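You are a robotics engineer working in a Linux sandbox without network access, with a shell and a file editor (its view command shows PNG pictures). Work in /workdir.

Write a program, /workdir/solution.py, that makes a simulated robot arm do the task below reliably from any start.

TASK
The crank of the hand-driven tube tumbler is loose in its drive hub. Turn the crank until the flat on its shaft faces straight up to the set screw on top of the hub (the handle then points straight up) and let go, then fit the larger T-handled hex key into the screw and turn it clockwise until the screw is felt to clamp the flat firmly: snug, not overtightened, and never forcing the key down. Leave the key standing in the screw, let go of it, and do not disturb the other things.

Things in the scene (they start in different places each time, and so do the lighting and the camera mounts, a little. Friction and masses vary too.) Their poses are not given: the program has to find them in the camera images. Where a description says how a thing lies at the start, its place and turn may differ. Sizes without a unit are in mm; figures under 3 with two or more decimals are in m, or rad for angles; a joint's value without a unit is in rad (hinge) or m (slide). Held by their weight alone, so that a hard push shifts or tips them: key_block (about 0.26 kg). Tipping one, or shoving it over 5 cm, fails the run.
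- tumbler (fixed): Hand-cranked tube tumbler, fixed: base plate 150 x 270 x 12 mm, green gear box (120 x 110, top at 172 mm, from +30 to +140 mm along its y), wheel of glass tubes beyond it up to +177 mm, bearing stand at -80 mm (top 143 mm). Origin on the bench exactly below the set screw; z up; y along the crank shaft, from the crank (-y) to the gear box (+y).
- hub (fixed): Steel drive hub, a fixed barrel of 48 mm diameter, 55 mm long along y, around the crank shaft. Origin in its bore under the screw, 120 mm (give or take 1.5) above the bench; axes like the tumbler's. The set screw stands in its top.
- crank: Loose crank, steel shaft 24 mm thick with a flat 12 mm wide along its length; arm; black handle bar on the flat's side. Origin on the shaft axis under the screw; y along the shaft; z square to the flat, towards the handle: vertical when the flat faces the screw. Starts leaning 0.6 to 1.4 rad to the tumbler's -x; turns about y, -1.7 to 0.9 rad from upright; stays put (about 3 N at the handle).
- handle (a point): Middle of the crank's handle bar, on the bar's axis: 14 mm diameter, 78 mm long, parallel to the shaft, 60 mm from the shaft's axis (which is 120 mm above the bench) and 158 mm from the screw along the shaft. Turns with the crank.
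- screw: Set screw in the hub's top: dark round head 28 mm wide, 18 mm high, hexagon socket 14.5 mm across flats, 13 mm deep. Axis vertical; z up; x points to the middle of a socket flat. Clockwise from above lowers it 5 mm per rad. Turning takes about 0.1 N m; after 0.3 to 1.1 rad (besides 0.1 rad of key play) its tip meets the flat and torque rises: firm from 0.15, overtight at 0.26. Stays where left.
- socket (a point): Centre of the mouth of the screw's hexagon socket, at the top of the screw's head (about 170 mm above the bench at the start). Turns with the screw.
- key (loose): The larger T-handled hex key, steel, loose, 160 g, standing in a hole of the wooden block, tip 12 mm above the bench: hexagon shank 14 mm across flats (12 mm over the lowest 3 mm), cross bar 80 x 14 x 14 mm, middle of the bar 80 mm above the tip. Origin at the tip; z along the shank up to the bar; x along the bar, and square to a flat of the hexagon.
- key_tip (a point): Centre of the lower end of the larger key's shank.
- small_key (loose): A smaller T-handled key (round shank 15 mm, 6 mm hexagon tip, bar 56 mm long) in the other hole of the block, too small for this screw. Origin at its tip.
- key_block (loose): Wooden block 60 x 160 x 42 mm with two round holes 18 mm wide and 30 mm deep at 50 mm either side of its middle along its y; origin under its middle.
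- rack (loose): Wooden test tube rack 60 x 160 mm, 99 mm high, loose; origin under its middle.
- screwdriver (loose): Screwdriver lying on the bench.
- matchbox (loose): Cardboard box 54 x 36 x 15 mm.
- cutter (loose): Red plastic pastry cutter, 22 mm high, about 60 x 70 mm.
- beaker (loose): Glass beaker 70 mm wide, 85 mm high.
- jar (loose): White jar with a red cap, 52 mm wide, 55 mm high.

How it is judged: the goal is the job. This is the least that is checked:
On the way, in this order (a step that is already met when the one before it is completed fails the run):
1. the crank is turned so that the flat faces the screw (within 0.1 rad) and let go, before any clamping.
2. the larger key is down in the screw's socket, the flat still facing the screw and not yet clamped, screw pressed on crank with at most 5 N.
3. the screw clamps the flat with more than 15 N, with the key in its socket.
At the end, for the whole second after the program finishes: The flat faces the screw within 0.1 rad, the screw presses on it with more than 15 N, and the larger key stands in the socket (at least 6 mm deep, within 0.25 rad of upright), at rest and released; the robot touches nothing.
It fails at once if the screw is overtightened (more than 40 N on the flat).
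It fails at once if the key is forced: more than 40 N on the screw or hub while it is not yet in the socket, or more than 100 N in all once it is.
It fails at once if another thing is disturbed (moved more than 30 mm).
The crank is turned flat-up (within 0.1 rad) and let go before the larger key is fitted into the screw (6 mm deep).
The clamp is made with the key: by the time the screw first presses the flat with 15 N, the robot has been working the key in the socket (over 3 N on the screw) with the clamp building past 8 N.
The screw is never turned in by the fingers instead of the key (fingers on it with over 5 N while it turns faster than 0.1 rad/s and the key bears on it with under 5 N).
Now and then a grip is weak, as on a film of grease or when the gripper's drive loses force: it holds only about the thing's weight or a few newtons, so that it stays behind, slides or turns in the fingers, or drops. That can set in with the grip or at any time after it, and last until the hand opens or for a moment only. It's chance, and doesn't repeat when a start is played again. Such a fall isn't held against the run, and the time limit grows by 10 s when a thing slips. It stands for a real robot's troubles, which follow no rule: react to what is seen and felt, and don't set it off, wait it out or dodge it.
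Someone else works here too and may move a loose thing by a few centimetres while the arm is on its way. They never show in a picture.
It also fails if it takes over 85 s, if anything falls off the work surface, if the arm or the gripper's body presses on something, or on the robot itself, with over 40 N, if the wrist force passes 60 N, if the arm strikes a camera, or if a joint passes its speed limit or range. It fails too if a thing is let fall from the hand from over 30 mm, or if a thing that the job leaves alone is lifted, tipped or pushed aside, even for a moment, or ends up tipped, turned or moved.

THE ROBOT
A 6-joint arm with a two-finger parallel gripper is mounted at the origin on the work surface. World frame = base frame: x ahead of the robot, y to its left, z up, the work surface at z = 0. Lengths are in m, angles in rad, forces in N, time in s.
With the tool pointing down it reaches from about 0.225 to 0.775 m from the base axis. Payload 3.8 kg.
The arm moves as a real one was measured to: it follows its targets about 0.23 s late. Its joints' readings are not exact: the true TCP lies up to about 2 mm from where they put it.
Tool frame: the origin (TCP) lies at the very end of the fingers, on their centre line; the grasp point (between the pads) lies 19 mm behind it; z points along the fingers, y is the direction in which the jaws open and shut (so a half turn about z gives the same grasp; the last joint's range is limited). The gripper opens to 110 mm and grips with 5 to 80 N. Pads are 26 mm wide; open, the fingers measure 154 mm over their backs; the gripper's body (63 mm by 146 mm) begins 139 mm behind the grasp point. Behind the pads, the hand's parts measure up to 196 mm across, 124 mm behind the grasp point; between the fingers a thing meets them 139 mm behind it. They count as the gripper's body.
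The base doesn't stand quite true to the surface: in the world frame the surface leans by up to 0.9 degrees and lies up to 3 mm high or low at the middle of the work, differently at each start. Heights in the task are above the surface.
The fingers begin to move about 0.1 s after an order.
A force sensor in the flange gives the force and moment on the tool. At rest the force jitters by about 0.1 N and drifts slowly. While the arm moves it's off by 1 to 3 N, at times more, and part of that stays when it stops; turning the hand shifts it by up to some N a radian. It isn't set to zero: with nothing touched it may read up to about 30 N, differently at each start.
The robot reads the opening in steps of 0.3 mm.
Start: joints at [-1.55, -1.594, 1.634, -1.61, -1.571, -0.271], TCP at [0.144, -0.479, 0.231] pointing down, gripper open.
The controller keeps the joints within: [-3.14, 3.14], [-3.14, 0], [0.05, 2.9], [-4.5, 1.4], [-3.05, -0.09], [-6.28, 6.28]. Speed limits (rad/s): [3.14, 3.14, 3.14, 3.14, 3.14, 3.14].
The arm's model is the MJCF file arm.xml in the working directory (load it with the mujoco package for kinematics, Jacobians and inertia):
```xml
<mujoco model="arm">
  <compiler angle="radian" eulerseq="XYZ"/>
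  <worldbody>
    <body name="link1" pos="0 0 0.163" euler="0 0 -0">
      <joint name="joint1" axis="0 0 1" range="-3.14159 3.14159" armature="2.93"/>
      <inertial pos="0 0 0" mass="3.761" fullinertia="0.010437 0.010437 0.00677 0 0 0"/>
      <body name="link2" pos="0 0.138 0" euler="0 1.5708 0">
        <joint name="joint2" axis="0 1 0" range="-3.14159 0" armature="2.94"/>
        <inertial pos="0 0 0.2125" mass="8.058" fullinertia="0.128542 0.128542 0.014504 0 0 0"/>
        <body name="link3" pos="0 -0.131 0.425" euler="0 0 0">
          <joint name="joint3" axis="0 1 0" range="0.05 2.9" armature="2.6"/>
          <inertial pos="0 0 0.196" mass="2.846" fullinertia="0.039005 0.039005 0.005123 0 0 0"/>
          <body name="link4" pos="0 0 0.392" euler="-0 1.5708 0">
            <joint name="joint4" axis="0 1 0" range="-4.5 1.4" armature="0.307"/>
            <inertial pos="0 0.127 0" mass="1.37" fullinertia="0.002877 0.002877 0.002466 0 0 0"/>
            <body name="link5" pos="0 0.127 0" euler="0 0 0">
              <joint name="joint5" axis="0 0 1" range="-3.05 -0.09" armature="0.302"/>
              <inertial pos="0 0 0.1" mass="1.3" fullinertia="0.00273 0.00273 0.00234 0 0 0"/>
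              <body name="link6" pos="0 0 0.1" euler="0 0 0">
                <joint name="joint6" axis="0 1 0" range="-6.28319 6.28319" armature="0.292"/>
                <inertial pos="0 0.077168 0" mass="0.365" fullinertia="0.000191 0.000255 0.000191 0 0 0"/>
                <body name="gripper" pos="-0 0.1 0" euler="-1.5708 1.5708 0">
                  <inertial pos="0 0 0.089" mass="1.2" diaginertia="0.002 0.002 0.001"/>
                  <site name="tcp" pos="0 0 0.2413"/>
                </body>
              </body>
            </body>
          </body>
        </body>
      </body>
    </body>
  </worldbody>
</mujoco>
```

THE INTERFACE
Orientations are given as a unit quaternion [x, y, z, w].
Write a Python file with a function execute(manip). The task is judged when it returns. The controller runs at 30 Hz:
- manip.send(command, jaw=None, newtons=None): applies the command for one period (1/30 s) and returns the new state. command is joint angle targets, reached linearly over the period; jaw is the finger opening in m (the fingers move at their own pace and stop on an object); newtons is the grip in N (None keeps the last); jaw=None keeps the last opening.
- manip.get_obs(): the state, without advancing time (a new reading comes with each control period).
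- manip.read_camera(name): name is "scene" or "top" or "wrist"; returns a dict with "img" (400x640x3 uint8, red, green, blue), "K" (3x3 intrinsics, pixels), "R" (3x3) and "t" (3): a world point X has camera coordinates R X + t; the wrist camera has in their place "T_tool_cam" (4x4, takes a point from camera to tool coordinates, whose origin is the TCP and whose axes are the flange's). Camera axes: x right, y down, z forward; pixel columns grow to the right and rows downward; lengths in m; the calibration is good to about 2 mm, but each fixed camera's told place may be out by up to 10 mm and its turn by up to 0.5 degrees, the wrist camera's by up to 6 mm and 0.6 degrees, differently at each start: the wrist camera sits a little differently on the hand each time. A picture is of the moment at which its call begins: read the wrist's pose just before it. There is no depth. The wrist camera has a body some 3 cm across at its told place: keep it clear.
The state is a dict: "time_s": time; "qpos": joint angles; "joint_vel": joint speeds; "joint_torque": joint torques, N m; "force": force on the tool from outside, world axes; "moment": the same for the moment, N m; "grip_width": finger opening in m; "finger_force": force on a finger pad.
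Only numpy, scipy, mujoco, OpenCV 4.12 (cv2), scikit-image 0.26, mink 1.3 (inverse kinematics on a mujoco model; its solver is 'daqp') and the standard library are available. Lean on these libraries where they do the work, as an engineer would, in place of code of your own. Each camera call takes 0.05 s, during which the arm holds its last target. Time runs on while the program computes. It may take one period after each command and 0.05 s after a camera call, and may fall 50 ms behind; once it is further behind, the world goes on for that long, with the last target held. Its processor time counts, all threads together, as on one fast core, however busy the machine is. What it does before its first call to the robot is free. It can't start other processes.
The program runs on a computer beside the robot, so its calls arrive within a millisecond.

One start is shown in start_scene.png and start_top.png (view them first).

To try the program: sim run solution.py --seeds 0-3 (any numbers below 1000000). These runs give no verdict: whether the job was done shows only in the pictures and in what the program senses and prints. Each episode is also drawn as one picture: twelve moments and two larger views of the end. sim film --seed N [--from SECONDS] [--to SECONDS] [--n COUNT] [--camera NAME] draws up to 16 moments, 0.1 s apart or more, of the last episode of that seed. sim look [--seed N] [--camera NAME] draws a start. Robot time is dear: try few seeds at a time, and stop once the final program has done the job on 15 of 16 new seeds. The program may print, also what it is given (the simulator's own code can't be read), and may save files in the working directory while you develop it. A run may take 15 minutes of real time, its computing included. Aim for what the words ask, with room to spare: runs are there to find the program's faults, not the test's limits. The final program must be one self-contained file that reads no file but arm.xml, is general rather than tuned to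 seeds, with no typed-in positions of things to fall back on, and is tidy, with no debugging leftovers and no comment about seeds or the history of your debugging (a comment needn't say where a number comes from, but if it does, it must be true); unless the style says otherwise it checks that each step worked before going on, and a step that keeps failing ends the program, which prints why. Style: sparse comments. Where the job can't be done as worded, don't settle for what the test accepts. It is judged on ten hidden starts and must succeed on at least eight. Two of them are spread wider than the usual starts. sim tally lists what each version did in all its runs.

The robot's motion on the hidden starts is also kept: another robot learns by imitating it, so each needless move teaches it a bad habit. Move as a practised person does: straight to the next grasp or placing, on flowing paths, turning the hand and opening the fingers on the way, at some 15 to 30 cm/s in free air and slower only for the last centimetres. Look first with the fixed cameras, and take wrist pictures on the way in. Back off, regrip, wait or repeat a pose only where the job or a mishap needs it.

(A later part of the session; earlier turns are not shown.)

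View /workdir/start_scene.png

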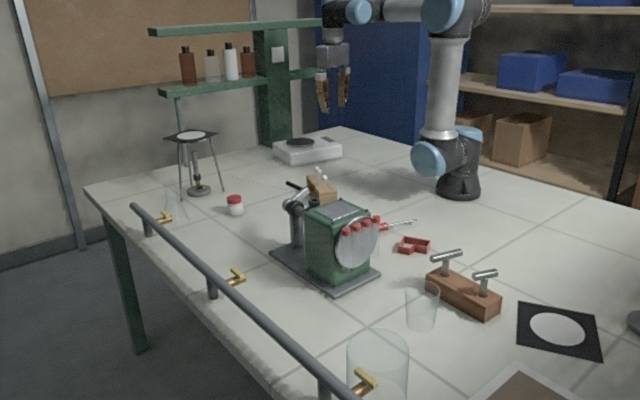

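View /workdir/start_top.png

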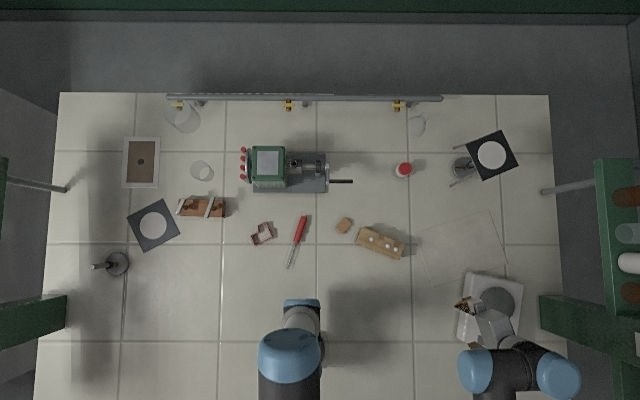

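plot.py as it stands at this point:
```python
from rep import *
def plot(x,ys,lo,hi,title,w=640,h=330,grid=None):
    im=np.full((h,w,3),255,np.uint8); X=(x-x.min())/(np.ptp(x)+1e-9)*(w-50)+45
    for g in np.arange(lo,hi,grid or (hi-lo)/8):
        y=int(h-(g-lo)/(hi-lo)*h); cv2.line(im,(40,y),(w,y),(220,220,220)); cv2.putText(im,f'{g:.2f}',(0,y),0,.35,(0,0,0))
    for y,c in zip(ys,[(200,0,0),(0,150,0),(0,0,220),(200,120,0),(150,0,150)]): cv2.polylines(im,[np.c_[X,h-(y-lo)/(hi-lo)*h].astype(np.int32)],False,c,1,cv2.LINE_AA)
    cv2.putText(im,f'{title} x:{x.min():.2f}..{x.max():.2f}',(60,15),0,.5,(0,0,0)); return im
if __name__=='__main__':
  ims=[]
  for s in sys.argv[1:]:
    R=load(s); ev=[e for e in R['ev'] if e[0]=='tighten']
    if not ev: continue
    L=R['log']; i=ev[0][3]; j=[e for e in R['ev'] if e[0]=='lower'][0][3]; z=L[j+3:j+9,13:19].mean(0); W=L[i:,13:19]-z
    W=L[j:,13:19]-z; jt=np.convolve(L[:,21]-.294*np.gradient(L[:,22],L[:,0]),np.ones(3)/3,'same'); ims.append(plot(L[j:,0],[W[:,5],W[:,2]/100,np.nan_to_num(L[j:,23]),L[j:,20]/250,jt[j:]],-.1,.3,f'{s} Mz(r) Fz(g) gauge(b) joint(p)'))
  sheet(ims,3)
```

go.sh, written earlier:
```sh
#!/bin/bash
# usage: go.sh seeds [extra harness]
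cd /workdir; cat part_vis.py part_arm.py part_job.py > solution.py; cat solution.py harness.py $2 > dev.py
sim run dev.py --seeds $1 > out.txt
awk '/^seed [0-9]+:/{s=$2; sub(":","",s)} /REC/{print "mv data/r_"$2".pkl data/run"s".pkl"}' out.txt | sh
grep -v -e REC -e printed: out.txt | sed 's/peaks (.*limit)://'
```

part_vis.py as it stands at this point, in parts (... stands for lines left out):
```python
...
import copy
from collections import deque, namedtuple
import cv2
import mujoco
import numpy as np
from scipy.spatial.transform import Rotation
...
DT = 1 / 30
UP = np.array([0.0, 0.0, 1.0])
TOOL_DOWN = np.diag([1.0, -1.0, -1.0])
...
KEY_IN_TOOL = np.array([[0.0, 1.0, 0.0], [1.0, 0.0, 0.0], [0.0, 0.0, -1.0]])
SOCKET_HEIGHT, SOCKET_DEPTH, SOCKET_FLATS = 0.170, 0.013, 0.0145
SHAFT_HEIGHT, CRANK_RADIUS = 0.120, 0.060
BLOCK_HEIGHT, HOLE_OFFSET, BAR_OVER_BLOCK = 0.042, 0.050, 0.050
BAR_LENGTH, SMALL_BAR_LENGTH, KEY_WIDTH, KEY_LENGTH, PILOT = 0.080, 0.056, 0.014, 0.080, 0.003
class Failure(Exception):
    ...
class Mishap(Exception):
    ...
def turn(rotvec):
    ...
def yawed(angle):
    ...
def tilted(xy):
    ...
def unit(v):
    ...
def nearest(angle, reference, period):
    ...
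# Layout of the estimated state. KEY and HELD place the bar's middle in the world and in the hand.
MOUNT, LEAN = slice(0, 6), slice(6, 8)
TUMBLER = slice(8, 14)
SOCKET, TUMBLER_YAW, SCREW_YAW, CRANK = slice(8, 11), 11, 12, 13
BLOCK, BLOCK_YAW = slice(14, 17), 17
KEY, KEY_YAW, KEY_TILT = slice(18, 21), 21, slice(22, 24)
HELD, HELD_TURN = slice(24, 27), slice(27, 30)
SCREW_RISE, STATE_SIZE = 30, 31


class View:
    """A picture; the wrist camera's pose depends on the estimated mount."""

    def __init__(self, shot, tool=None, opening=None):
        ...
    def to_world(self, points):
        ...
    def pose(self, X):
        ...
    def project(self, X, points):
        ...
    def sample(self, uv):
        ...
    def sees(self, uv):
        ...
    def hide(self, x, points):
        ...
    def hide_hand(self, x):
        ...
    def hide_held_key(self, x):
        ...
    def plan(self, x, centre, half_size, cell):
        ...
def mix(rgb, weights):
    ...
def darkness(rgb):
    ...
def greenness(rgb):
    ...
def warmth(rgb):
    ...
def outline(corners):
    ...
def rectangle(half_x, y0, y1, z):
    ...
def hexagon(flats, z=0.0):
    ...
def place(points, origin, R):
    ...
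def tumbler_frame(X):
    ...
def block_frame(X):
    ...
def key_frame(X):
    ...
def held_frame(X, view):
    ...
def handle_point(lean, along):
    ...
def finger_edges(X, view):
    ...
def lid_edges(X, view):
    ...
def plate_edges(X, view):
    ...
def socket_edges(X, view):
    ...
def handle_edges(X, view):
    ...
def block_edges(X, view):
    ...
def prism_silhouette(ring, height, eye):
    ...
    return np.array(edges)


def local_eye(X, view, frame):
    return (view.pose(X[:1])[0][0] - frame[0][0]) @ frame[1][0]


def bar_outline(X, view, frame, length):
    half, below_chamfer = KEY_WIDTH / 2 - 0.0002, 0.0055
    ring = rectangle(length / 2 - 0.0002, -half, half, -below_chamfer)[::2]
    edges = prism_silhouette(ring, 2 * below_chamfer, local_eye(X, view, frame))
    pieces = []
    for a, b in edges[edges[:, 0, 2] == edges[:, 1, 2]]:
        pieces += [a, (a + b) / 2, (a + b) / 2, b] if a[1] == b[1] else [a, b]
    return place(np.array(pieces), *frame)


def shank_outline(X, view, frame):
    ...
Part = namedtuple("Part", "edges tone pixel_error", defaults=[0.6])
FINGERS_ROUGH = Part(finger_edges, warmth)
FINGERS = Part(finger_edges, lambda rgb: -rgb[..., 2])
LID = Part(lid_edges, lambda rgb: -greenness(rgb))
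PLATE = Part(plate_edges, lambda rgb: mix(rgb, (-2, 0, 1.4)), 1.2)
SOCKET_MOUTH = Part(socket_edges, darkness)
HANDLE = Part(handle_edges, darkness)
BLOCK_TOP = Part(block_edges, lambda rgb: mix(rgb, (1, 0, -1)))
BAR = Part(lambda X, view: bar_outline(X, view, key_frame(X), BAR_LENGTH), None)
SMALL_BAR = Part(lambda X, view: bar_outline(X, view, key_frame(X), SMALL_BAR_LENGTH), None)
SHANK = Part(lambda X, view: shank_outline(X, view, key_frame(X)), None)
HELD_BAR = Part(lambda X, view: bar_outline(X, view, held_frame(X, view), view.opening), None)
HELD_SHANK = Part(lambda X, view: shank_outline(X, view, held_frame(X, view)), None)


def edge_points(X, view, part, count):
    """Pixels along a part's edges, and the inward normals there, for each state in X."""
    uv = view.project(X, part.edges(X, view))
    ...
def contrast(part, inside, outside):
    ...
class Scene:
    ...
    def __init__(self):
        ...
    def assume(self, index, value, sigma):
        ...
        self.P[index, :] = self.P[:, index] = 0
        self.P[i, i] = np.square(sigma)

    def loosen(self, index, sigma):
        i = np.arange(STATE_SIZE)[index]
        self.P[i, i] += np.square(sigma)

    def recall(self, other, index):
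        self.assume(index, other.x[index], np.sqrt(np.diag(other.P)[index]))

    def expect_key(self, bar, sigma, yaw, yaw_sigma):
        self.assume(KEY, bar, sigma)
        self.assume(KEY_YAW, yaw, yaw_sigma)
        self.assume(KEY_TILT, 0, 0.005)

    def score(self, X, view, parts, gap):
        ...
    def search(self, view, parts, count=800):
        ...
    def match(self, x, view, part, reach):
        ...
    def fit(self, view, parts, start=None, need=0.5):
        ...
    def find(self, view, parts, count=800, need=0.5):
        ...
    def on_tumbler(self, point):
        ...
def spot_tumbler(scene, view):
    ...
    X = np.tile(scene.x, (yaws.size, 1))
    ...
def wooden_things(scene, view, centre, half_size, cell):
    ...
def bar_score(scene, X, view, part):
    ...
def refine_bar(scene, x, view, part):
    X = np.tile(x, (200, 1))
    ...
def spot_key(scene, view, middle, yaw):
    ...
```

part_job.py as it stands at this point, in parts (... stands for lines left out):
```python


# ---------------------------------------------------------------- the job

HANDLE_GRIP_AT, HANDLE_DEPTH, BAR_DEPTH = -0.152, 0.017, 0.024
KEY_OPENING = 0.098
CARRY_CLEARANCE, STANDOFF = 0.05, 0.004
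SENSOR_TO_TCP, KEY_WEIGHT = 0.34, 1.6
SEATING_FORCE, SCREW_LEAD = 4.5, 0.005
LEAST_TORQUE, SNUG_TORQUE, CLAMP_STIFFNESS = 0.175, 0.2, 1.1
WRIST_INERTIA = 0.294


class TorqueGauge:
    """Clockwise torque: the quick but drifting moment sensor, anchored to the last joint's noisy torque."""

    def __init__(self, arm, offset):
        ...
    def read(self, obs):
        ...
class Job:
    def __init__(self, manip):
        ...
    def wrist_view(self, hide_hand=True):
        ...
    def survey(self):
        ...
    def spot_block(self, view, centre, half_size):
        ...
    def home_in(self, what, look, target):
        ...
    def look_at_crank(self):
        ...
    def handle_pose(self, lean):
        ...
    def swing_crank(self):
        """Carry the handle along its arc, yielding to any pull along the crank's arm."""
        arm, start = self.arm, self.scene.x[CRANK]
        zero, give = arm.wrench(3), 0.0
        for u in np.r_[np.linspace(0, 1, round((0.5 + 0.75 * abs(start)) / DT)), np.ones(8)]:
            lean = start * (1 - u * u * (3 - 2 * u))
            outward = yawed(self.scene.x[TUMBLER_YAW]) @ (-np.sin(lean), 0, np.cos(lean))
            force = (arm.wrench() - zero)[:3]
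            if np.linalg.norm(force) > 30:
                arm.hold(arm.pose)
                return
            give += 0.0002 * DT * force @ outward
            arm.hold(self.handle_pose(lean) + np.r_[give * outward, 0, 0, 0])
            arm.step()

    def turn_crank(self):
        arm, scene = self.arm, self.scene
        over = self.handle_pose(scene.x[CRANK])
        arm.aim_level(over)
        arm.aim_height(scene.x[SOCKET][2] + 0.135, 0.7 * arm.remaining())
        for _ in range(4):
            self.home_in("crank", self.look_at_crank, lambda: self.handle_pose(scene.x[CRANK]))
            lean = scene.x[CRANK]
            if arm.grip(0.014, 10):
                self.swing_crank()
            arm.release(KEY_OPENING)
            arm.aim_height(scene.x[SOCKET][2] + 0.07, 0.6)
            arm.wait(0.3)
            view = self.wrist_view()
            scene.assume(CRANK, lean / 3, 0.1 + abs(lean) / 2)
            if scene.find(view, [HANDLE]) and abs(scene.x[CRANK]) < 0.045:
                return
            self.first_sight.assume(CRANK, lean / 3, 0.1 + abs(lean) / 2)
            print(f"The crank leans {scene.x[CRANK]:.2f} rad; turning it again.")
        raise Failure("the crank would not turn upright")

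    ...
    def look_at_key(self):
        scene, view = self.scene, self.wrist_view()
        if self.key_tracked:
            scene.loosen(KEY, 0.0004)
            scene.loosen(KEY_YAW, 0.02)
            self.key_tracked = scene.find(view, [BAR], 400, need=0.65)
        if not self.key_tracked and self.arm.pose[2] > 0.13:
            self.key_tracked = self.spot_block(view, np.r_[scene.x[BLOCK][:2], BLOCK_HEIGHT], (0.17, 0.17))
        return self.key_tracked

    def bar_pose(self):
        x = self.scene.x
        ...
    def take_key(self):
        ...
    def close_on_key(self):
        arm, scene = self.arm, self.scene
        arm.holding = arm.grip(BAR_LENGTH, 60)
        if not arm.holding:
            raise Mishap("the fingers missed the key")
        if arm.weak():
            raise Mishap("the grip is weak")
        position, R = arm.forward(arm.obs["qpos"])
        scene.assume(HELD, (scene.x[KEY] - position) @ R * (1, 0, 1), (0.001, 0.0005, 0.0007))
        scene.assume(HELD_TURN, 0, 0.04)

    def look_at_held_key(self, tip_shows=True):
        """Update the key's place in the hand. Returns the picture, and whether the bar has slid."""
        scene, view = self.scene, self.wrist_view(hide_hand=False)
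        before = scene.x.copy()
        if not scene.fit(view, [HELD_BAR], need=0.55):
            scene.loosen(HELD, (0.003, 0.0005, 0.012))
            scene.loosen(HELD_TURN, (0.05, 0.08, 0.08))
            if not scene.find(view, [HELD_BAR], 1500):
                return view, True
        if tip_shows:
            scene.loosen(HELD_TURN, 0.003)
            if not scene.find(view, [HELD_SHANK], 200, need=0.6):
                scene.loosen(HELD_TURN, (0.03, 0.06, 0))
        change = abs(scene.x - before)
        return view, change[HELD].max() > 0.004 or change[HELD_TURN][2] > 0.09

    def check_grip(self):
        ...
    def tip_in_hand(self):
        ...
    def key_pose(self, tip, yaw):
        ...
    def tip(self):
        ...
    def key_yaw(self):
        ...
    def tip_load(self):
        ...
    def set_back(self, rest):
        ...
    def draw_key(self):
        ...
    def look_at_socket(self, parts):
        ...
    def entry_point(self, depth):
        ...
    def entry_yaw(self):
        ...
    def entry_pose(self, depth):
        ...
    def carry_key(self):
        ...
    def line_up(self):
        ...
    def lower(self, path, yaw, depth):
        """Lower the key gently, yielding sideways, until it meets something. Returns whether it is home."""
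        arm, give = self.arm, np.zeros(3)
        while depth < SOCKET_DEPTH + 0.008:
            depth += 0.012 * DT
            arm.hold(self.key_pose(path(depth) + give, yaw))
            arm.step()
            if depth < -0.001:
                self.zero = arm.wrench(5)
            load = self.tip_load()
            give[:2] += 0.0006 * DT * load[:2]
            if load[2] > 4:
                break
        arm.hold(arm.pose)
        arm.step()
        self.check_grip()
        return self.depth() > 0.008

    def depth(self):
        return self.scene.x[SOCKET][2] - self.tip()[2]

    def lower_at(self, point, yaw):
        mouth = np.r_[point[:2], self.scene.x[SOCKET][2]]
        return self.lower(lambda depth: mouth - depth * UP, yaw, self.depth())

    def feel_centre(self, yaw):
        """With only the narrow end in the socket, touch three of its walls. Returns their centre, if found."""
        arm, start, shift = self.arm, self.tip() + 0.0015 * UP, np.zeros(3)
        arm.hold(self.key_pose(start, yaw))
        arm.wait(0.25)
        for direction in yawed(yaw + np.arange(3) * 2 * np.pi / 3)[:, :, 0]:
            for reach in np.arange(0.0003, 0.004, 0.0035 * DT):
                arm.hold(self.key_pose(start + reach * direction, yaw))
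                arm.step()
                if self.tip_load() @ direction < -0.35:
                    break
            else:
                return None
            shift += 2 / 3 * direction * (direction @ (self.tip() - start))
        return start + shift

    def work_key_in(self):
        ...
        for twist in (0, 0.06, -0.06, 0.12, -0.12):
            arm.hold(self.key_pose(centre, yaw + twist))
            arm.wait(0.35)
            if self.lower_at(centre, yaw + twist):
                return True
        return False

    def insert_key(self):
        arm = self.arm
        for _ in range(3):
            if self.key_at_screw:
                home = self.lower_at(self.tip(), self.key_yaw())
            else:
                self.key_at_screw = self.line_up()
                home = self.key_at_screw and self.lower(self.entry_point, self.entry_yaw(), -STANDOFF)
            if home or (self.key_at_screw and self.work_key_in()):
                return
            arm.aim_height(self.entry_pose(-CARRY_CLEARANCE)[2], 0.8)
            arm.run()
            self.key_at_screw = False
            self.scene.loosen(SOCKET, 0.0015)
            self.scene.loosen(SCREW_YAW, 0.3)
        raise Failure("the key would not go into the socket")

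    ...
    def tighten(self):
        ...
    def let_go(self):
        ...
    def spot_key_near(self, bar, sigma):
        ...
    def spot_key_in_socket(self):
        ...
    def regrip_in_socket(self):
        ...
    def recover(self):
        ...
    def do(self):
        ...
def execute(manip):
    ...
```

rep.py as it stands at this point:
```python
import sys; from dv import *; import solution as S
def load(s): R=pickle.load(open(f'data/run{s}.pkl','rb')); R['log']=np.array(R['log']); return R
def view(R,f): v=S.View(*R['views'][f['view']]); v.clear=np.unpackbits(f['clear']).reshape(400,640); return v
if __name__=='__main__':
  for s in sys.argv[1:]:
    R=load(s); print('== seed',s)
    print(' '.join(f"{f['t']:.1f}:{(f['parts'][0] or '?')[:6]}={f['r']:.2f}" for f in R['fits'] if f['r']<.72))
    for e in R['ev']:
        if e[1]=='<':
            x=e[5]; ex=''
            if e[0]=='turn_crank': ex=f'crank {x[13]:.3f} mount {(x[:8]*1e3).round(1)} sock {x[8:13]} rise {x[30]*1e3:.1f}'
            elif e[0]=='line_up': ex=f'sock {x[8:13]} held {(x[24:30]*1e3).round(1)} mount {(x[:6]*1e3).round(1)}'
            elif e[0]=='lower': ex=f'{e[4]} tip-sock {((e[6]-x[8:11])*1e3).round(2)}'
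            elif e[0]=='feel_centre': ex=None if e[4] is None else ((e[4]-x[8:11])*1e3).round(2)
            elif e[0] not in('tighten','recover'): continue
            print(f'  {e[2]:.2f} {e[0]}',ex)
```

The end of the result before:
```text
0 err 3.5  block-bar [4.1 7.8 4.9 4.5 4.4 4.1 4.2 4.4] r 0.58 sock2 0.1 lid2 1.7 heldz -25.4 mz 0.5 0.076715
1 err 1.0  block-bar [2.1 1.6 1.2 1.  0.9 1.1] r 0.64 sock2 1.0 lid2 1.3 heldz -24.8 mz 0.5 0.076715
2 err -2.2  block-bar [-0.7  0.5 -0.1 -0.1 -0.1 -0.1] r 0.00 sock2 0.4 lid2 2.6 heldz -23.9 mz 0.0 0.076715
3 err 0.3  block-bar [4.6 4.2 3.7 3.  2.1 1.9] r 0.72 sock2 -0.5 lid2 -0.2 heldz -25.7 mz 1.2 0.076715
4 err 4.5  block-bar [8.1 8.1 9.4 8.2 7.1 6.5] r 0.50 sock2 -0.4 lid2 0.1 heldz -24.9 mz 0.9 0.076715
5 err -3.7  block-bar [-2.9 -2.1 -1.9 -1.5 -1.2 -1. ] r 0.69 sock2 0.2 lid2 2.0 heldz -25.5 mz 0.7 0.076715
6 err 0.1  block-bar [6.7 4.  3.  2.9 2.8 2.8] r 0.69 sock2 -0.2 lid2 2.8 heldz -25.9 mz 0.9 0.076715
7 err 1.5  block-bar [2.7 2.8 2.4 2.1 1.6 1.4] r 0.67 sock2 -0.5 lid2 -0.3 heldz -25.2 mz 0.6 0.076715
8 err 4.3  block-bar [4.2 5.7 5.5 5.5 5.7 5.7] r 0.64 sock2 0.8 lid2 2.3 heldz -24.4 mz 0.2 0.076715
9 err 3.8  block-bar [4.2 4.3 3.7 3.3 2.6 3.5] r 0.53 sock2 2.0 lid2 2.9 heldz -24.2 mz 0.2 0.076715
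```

```bash
cd /workdir; export OMP_NUM_THREADS=1; python - <<'E'
def rep(a,b):
    global s
    assert a in s,a
    s=s.replace(a,b)
s=open('part_vis.py').read()
rep("SCREW_RISE, STATE_SIZE = 30, 31","SCREW_RISE, BAR_CHAMFER, STATE_SIZE = 30, 31, 32")
rep("def bar_outline(X, view, frame, length):","def bar_outline(X, view, frame, length, ends=True):")
rep("rectangle(length / 2 - 0.0002, -half","rectangle(length / 2, -half")
rep('''if a[1] == b[1] else [a, b]
    return place(np.array(pieces), *frame)''','''if a[1] == b[1] else [a, b] * ends
    pieces = np.array(pieces)
    return place(pieces - X[:, BAR_CHAMFER, None, None] * np.sign(pieces) * (1, 0, 0), *frame)''')
rep("HELD_BAR = Part(lambda X, view: bar_outline(X, view, held_frame(X, view), view.opening), None)",
"HELD_BAR = Part(lambda X, view: bar_outline(X, view, held_frame(X, view), 0.078), None)\nHELD_BAR_SIDES = Part(lambda X, view: bar_outline(X, view, held_frame(X, view), 0.07, ends=False), None)")
rep("        self.assume(KEY_TILT, 0, 0.005)\n","        self.assume(KEY_TILT, 0, 0.005)\n        self.assume(BAR_CHAMFER, 0.0004, 0.0004)\n")
rep('''    def recall(''','''    def rest_key_on_block(self):
        h = np.zeros(STATE_SIZE)
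        h[KEY], h[BLOCK] = UP, -UP
        gain = self.P @ h / (h @ self.P @ h + 0.001 ** 2)
        self.x += gain * (BAR_OVER_BLOCK - h @ self.x)
        self.P -= np.outer(gain, h @ self.P)

    def recall(''')
open('part_vis.py','w').write(s)
s=open('part_job.py').read()
rep("WRIST_INERTIA = 0.294","WRIST_INERTIA = 0.208")
rep("-0.152, 0.017, 0.024","-0.152, 0.02, 0.025")
a=s.index("        arm, start = self.arm, self.scene.x[CRANK]"); b=s.index("    def turn_crank")
s=s[:a]+'''        arm, start = self.arm, self.scene.x[CRANK]
        zero, give = arm.wrench(10), 0.0
        u = np.r_[np.linspace(0, 1, round((0.5 + 0.8 * abs(start)) / DT)), np.ones(8)]
        leans = start - (start + 0.015 * np.sign(start)) * u * u * (3 - 2 * u)
        for lean, rate in zip(leans, np.gradient(leans, DT)):
            outward = yawed(self.scene.x[TUMBLER_YAW]) @ (-np.sin(lean), 0, np.cos(lean))
            force = (arm.wrench() - zero)[:3]
            if np.linalg.norm(force) > 35:
                arm.hold(arm.pose)
                return
            give += 0.0003 * DT * force @ outward
            # The lagging hand cuts inside the arc, and the handle rolls along the pad that pushes it.
            offset = (give + 0.01 * CRANK_RADIUS * rate ** 2) * outward + 0.005 * abs(start - lean) * UP
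            arm.hold(self.handle_pose(lean) + np.r_[offset, 0, 0, 0])
            arm.step()

'''+s[b:]
rep('''(0.17, 0.17))
        return''','''(0.17, 0.17))
        scene.loosen(BLOCK, 0.0004)
        if self.key_tracked and scene.find(view, [BLOCK_TOP], 300, need=0.45):
            scene.rest_key_on_block()
        return''')
rep("if not scene.fit(view, [HELD_BAR], need=0.55):","if not scene.fit(view, [HELD_BAR_SIDES], need=0.45):")
rep("(0.001, 0.0005, 0.0007)","(0.001, 0.0003, 0.0005)")
rep("return self.depth() > 0.008","return self.depth() > 0.009")
a=s.index("    def feel_centre"); b=s.index("    def insert_key")
s=s[:a]+'''    def feel_walls(self, yaw):
        """Ease the key up and touch three of the socket's walls. Returns their centre and the play, if found."""
        arm, start, gaps = self.arm, self.tip() + 0.0015 * UP, []
        directions = yawed(yaw + np.arange(3) * 2 * np.pi / 3)[:, :, 0]
        arm.aim(self.key_pose(start, yaw))
        arm.run()
        for direction in directions:
            for reach in np.arange(0.0003, 0.004, 0.0035 * DT):
                arm.hold(self.key_pose(start + reach * direction, yaw))
                arm.step()
                if self.tip_load() @ direction < -0.35:
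                    break
            else:
                return None
            gaps.append(direction @ (self.tip() - start))
        return start + 2 / 3 * (gaps @ directions), np.mean(gaps)

    def work_key_in(self):
        """The key has stopped short, most likely with only its narrow end in the socket."""
        arm, yaw = self.arm, self.key_yaw()
        walls = self.feel_walls(yaw)
        if walls is None:
            return False
        centre, play = walls
        for twist in (0, 0.06, -0.06, 0.12, -0.12):
            arm.aim(self.key_pose(centre, yaw + twist), 0.15 + 2 * abs(twist))
            arm.wait(0.35 + 2 * abs(twist))
            if self.lower_at(centre, yaw + twist) or (play < 0.0007 and self.depth() > 0.005):
                return True
        return False

'''+s[b:]
open('part_job.py','w').write(s)
s=open('harness.py').read(); rep("feel_centre","feel_walls"); open('harness.py','w').write(s)
s=open('rep.py').read(); rep("feel_centre","feel_walls"); rep("((e[4]-x[8:11])*1e3).round(2)","(((e[4][0]-x[8:11])*1e3).round(2),e[4][1]*1e3)"); open('rep.py','w').write(s)
E
cat > x1.py <<'E'
def _do(self):
    arm=self.arm; self.survey(); arm.jaw=KEY_OPENING; arm.aim_height(.25); self.take_key(); self.draw_key(); arm.run()
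    if self.scene.x[KEY][1]<0:
        ax=yawed(arm.goal[3])[:2,1]; arm.aim(np.r_[arm.goal[:4],ax*.7]); arm.run(); self.wrist_view(); arm.newtons=5; arm.wait(1); self.wrist_view(); arm.wait(1.5); self.wrist_view(); print(arm.obs['grip_width'],arm.obs['finger_force'])
        arm.aim(np.r_[arm.goal[:4],0,0]); arm.run()
    arm.aim_level(self.entry_pose(-.05)); arm.wait(.6); arm.holding=False; arm.jaw=.11; arm.wait(.2); arm.hold(arm.command); arm.wait(1.2); self.wrist_view(); View(self.manip.read_camera("top"))
Job.do=_do
E
./go.sh 10-11 x1.py; python -c "
from rep import *
sheet([v[0]['img'] for v in load(10)['views'][-5:]+load(11)['views'][-2:]],3)"
```

View /workdir/m.png

```text
seed 10: ran (5.83 s)
   {'wrist_N': 3.65, 'joint_speed': 0.25}
    Traceback (most recent call last):
      File "/workdir/dev.py", line 1090, in execute
        try: _ex(manip)
             ~~~^^^^^^^
      File "/workdir/dev.py", line 1048, in execute
        Job(manip).do()
        ~~~~~~~~~~~~~^^
      File "/workdir/dev.py", line 1096, in _do
        arm=self.arm; self.survey(); arm.jaw=KEY_OPENING; arm.aim_height(.25); self.take_key(); self.draw_key(); arm.run()
                                                                                                ~~~~~~~~~~~~~^^
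      File "/workdir/dev.py", line 835, in draw_key
        raise Mishap("the grip gave way on lifting the key")
    program.Mishap: the grip gave way on lifting the key
    
seed 11: ran (10.05 s)
   {'wrist_N': 3.56, 'joint_speed': 0.62}
seed 10 drawn, picture: /workdir/pics/film_33_10.png
seed 11 drawn, picture: /workdir/pics/film_33_11.png
2 run
```

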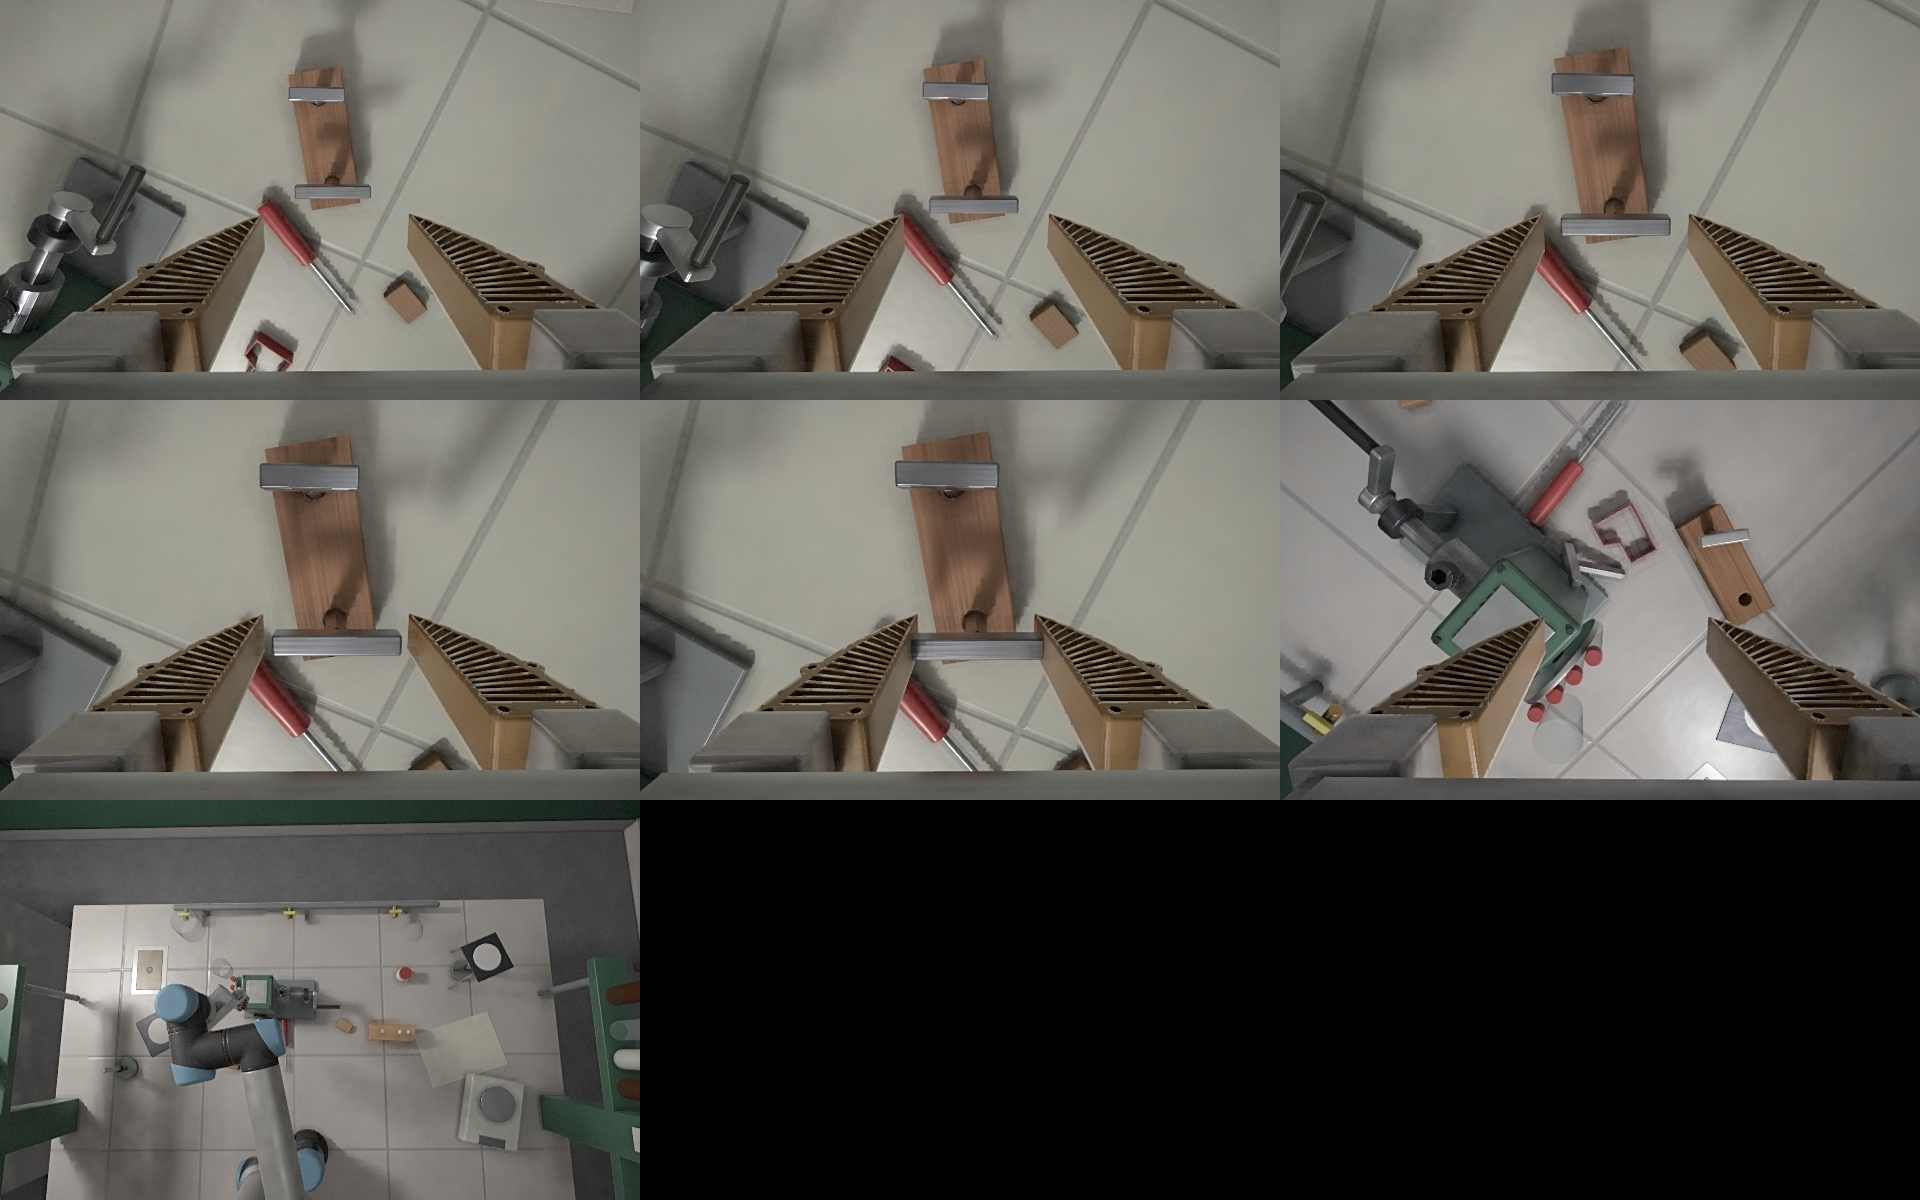

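```bash
cd /workdir; export OMP_NUM_THREADS=1; cat > weak.py <<'E'
from rep import *
for s in sys.argv[1:]:
    R=load(s); L=R['log']; t0=[e[2] for e in R['ev'] if e[0]=='close_on_key'][0]; k=np.r_[False,abs(np.diff(L[:,20]))>4]
    print(s,'close',round(t0,2),[(round(float(l[0]),2),round(float(l[20]),1),round(float(l[19])*1e3,1)) for l in L[k]])
E
python weak.py 5 10;  ./go.sh 1 x1.py; python -c "
from rep import *
sheet([v[0]['img'] for v in load(1)['views'][-5:]],3)"
```

View /workdir/m.png

```text
5 close 10.3 [(4.45, 10.0, 11.7), (6.42, 0.0, 16.4), (10.5, 60.0, 76.7), (13.08, 28.0, 75.0), (13.12, 19.4, 76.7), (14.88, 60.2, 73.0), (18.67, 6.3, 77.1), (18.7, 0.0, 86.1)]
10 close 3.78 [(3.98, 60.0, 76.7), (4.18, 26.2, 75.4), (4.22, 8.9, 78.1)]
seed 1: ran (12.88 s)
   {'wrist_N': 2.9, 'joint_speed': 0.39}
    0.078725 5.000002021293142
seed 1 drawn, picture: /workdir/pics/film_34_1.png
1 run
```

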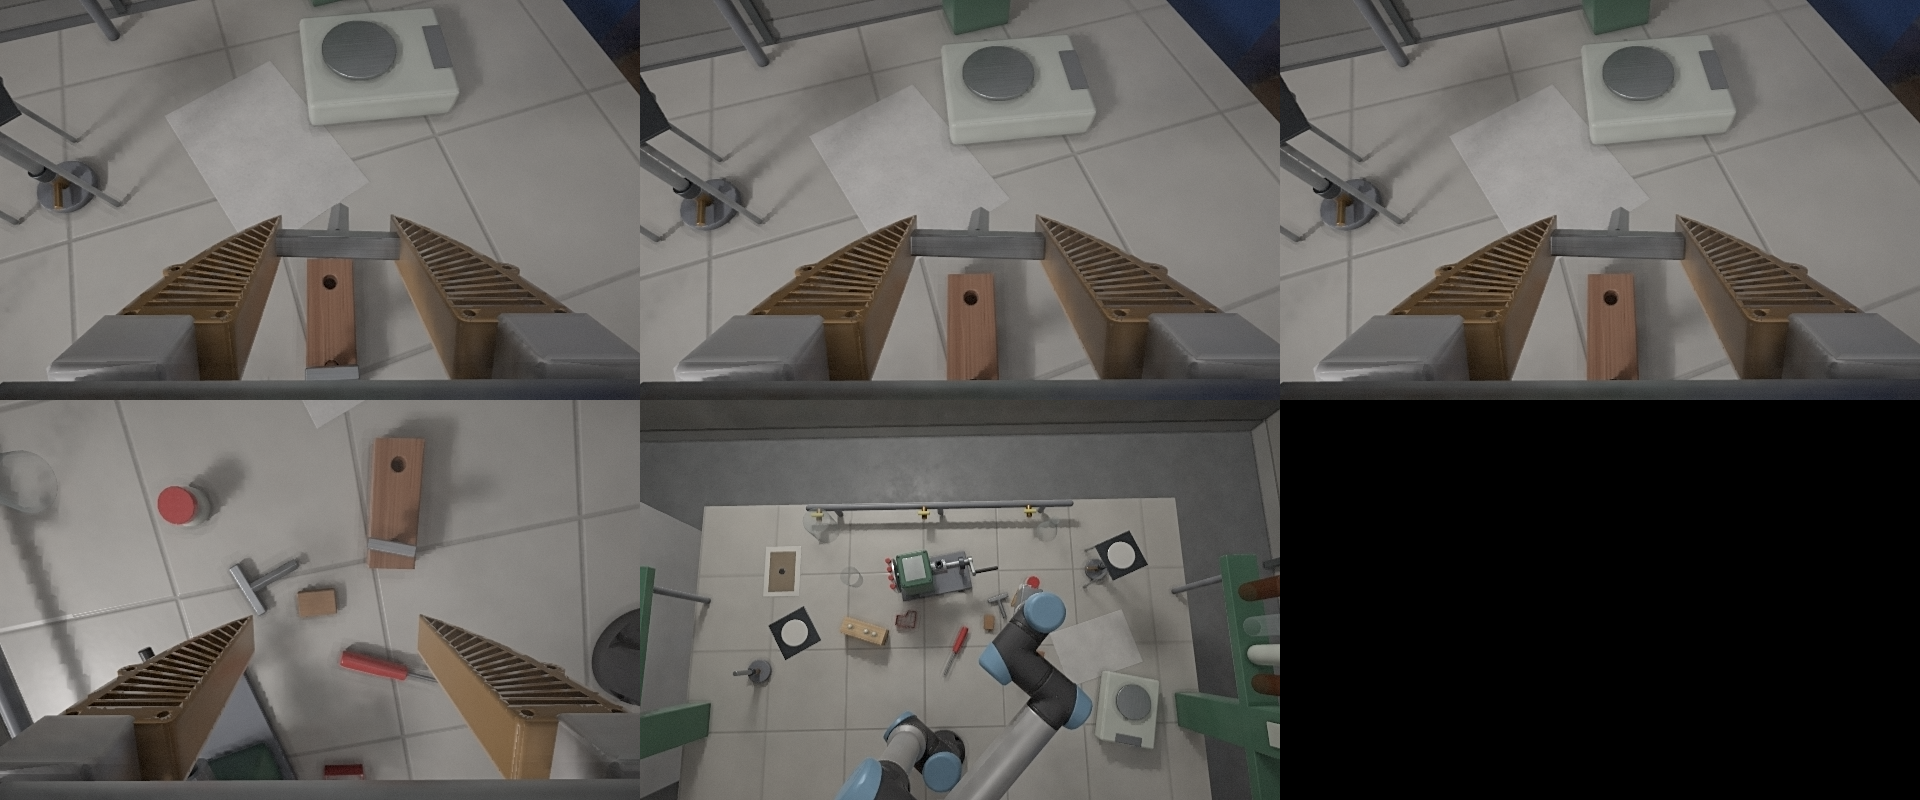

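```bash
cd /workdir; export OMP_NUM_THREADS=1; sed -i 's/\.294/.208/' plot.py; ./go.sh 10-17 | grep -v drawn; S="10 11 12 13 14 15 16 17"; python rep.py $S; python plot.py $S; python weak.py $S
```

View /workdir/m.png

```text
seed 10: ran (20.82 s)
   {'wrist_N': 8.25, 'joint_speed': 0.33}
    The screw is snug at 0.20 N m and the key stands in it.
seed 11: ran (25.07 s)
   {'wrist_N': 11.2, 'joint_speed': 0.37}
    At 12.8 s the grip gave way on lifting the key.
    The screw is snug at 0.21 N m and the key stands in it.
seed 12: ran (21.97 s)
   {'wrist_N': 10.58, 'joint_speed': 0.28}
    The screw is snug at 0.21 N m and the key stands in it.
seed 13: ran (20.85 s)
   {'wrist_N': 8.58, 'joint_speed': 0.31}
    The screw is snug at 0.21 N m and the key stands in it.
seed 14: ran (21.72 s)
   {'wrist_N': 10.68, 'joint_speed': 0.29}
    The screw is snug at 0.21 N m and the key stands in it.
seed 15: ran (24.8 s)
   {'wrist_N': 7.16, 'joint_speed': 0.37}
    Stopped: the key would not go into the socket.
seed 16: ran (24.53 s)
   {'wrist_N': 9.29, 'joint_speed': 0.31}
    At 11.2 s the grip gave way on lifting the key.
    The screw is snug at 0.20 N m and the key stands in it.
seed 17: ran (1.4 s)
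   {'wrist_N': 0.03, 'joint_speed': 0.0}
    Stopped: the key block is not in the top camera's picture.
8 run
== seed 10
7.5:BLOCK_=0.69 9.0:BLOCK_=0.64
  6.68 turn_crank crank -0.001 mount [-4.5 -2.1 -1.5  4.9  5.  -5.6  3.2  5.3] sock [ 0.7126  0.0819  0.1706 -0.1501  0.8376] rise 1.6
  12.83 line_up sock [ 0.7115  0.082   0.1698 -0.1477  0.8553] held [ -0.5   0.2 -25.5   4.7   9.3  -7.2] mount [-4.2 -1.8 -1.2  5.1  3.6 -8.4]
  14.48 lower True tip-sock [  0.13   0.01 -12.4 ]
  18.43 tighten 
== seed 11
1.9:HANDLE=0.00 11.5:HELD_B=0.00 16.2:SOCKET=0.64 16.5:SOCKET=0.63 16.7:SOCKET=0.63
  6.50 turn_crank crank 0.006 mount [-5.2  2.  -1.2 -6.6  2.6 -8.4 -3.6  0.4] sock [ 0.5578  0.0782  0.1663 -0.0301 -0.9864] rise -0.9
  13.30 recover 
  17.83 line_up sock [ 0.5565  0.0787  0.1662 -0.0276 -0.9835] held [  0.2  -0.  -24.4  -6.1  -1.3  -0.8] mount [ -4.8   2.3  -1.9  -6.8   0.4 -11.5]
  19.68 lower True tip-sock [  0.45   0.03 -14.7 ]
  22.68 tighten 
== seed 12
3.5:HANDLE=0.62 8.1:BLOCK_=0.67 8.4:BLOCK_=0.64 8.7:BLOCK_=0.61 9.0:BLOCK_=0.61 9.3:BLOCK_=0.67 9.6:BLOCK_=0.64
  6.58 turn_crank crank 0.006 mount [  1.5   1.    5.    2.    3.7 -13.6  -7.9  -4. ] sock [0.6205 0.1004 0.1724 0.1593 0.1541] rise 0.7
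  13.27 line_up sock [0.6199 0.0998 0.1722 0.1615 0.1403] held [ -0.1  -0.1 -25.5  -8.3  -9.    8. ] mount [  1.6   1.3   5.3   2.7   3.4 -16. ]
  15.05 lower True tip-sock [  0.09   0.18 -13.89]
  19.58 tighten 
== seed 13
7.6:BLOCK_=0.00 7.9:BLOCK_=0.53 8.2:BLOCK_=0.56 8.6:BLOCK_=0.56 8.9:BLOCK_=0.58 9.2:BLOCK_=0.50
  6.08 turn_crank crank 0.004 mount [ -1.    3.4   4.1  -6.8   7.4 -13.2  -0.4  -0.9] sock [ 0.6611 -0.0309  0.1688 -0.1021 -0.1478] rise -0.0
  13.03 line_up sock [ 0.661  -0.0314  0.1694 -0.101  -0.1484] held [  0.6  -0.2 -24.3   6.5   7.3 -10.3] mount [ -0.9   3.6   3.5  -7.1   6.9 -15. ]
  14.82 lower True tip-sock [  0.04   0.24 -14.01]
  18.47 tighten 
== seed 14
7.8:BAR=0.52 7.8:BLOCK_=0.00 8.1:BAR=0.00 8.4:BLOCK_=0.64 8.8:BLOCK_=0.64 9.1:BLOCK_=0.50 9.4:BLOCK_=0.00 11.5:HELD_B=0.71
  6.42 turn_crank crank 0.000 mount [ -2.9   3.    2.3   2.3   4.7 -12.9  10.9  -0.6] sock [0.6111 0.0425 0.1706 0.1364 0.1363] rise 0.9
  13.03 line_up sock [0.6109 0.042  0.1706 0.1382 0.144 ] held [  0.4  -0.  -24.4 -12.9  -5.3   5.5] mount [ -2.9   3.4   2.2   3.3   4.8 -14.7]
  15.02 lower True tip-sock [ -0.12   0.26 -16.18]
  19.33 tighten 
== seed 15
2.2:HANDLE=0.00 8.1:BLOCK_=0.56 8.4:BLOCK_=0.50 8.7:BAR=0.00 9.1:BLOCK_=0.69 9.4:BLOCK_=0.69 9.7:BLOCK_=0.53 11.8:SOCKET=0.50 12.0:SOCKET=0.00 12.2:HELD_B=0.71 12.2:SOCKET=0.00 12.4:SOCKET=0.56 12.6:SOCKET=0.61 12.8:SOCKET=0.69 16.5:SOCKET=0.57 19.9:SOCKET=0.67 20.2:SOCKET=0.55 21.2:HELD_B=0.67
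  6.83 turn_crank crank -0.004 mount [ 1.2 -4.1  4.3  3.9 -6.8 -5.4 -4.1 -2.6] sock [ 0.5925  0.1347  0.168  -0.1968  0.7704] rise -0.6
  13.35 line_up sock [ 0.5994  0.1316  0.1666 -0.1941  0.7771] held [  0.    0.1 -26.   -6.6   7.8   9.7] mount [ 1.2 -3.7  5.   4.3 -6.7 -8.7]
  13.77 lower False tip-sock [ 0.45 -0.34  2.52]
  15.20 feel_walls None
  17.05 line_up sock [ 0.5992  0.1314  0.1669 -0.1941  0.646 ] held [ -0.2   0.1 -26.3  -4.7  14.1   7.3] mount [ 1.2 -3.7  5.3  4.3 -6.6 -8.7]
  17.50 lower False tip-sock [ 0.37 -0.35  2.02]
  18.93 feel_walls None
  20.78 line_up sock [ 0.5989  0.1316  0.1669 -0.1941  0.6977] held [ -0.3   0.1 -26.5  -4.6  18.8   1.2] mount [ 1.2 -3.7  5.5  4.3 -6.4 -8.7]
  21.27 lower False tip-sock [ 0.4  -0.32  1.59]
  22.70 feel_walls None
== seed 16
1.9:HANDLE=0.00 9.2:BLOCK_=0.67 9.9:BLOCK_=0.64 10.2:BLOCK_=0.67 11.7:BLOCK_=0.69
  6.83 turn_crank crank 0.001 mount [-3.4 -1.   4.1 -5.5  1.6 -8.3  2.1 -3.3] sock [ 0.646  -0.0091  0.1735 -0.0742 -0.0973] rise 1.0
  11.70 recover 
  16.10 line_up sock [ 0.6449 -0.009   0.1729 -0.0687 -0.0921] held [ -0.4   0.  -25.7   5.5  -5.2   2.2] mount [ -3.2  -0.2   4.4  -4.4   0.7 -14.3]
  17.75 lower True tip-sock [ -0.01   0.22 -12.56]
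  22.15 tighten 
== seed 17

10 close 9.25 [(4.4, 10.0, 11.7), (6.2, 0.0, 16.4), (9.45, 60.0, 76.7), (18.57, 0.0, 81.7)]
11 close 10.28 [(4.32, 10.0, 11.7), (6.02, 0.0, 16.4), (10.48, 60.0, 76.7), (11.17, 20.8, 76.0), (11.2, 14.4, 77.4), (11.27, 60.1, 72.7), (12.92, 6.2, 77.1), (12.95, 0.0, 86.1), (14.35, 61.0, 74.0), (22.82, 6.2, 77.1), (22.85, 0.0, 86.1)]
12 close 9.85 [(4.3, 10.0, 11.7), (6.1, 0.0, 16.4), (10.05, 60.4, 76.7), (19.72, 0.0, 81.4)]
13 close 9.42 [(4.1, 10.0, 11.7), (5.6, 0.0, 16.4), (9.62, 60.0, 76.7), (18.6, 0.0, 81.7)]
14 close 9.62 [(4.13, 10.0, 11.7), (5.93, 0.0, 16.4), (9.82, 60.0, 76.7), (19.47, 0.0, 81.7)]
15 close 9.9 [(4.55, 10.0, 11.7), (6.35, 0.0, 16.4), (10.1, 60.1, 76.7), (10.3, 48.8, 73.7), (10.33, 41.2, 74.0)]
16 close 10.4 [(4.28, 10.0, 11.7), (6.35, 0.0, 16.4), (10.6, 60.4, 76.7), (10.8, 34.4, 74.7), (10.83, 10.1, 77.7), (10.87, 5.7, 78.7), (11.32, 0.0, 83.8), (12.48, 61.2, 74.0), (22.28, 6.2, 77.1), (22.32, 0.0, 86.1)]
Traceback (most recent call last):
  File "/workdir/weak.py", line 3, in <module>
    R=load(s); L=R['log']; t0=[e[2] for e in R['ev'] if e[0]=='close_on_key'][0]; k=np.r_[False,abs(np.diff(L[:,20]))>4]
                              ~~~~~~~~~~~~~~~~~~~~~~~~~~~~~~~~~~~~~~~~~~~~~~~^^^
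IndexError: list index out of range
```

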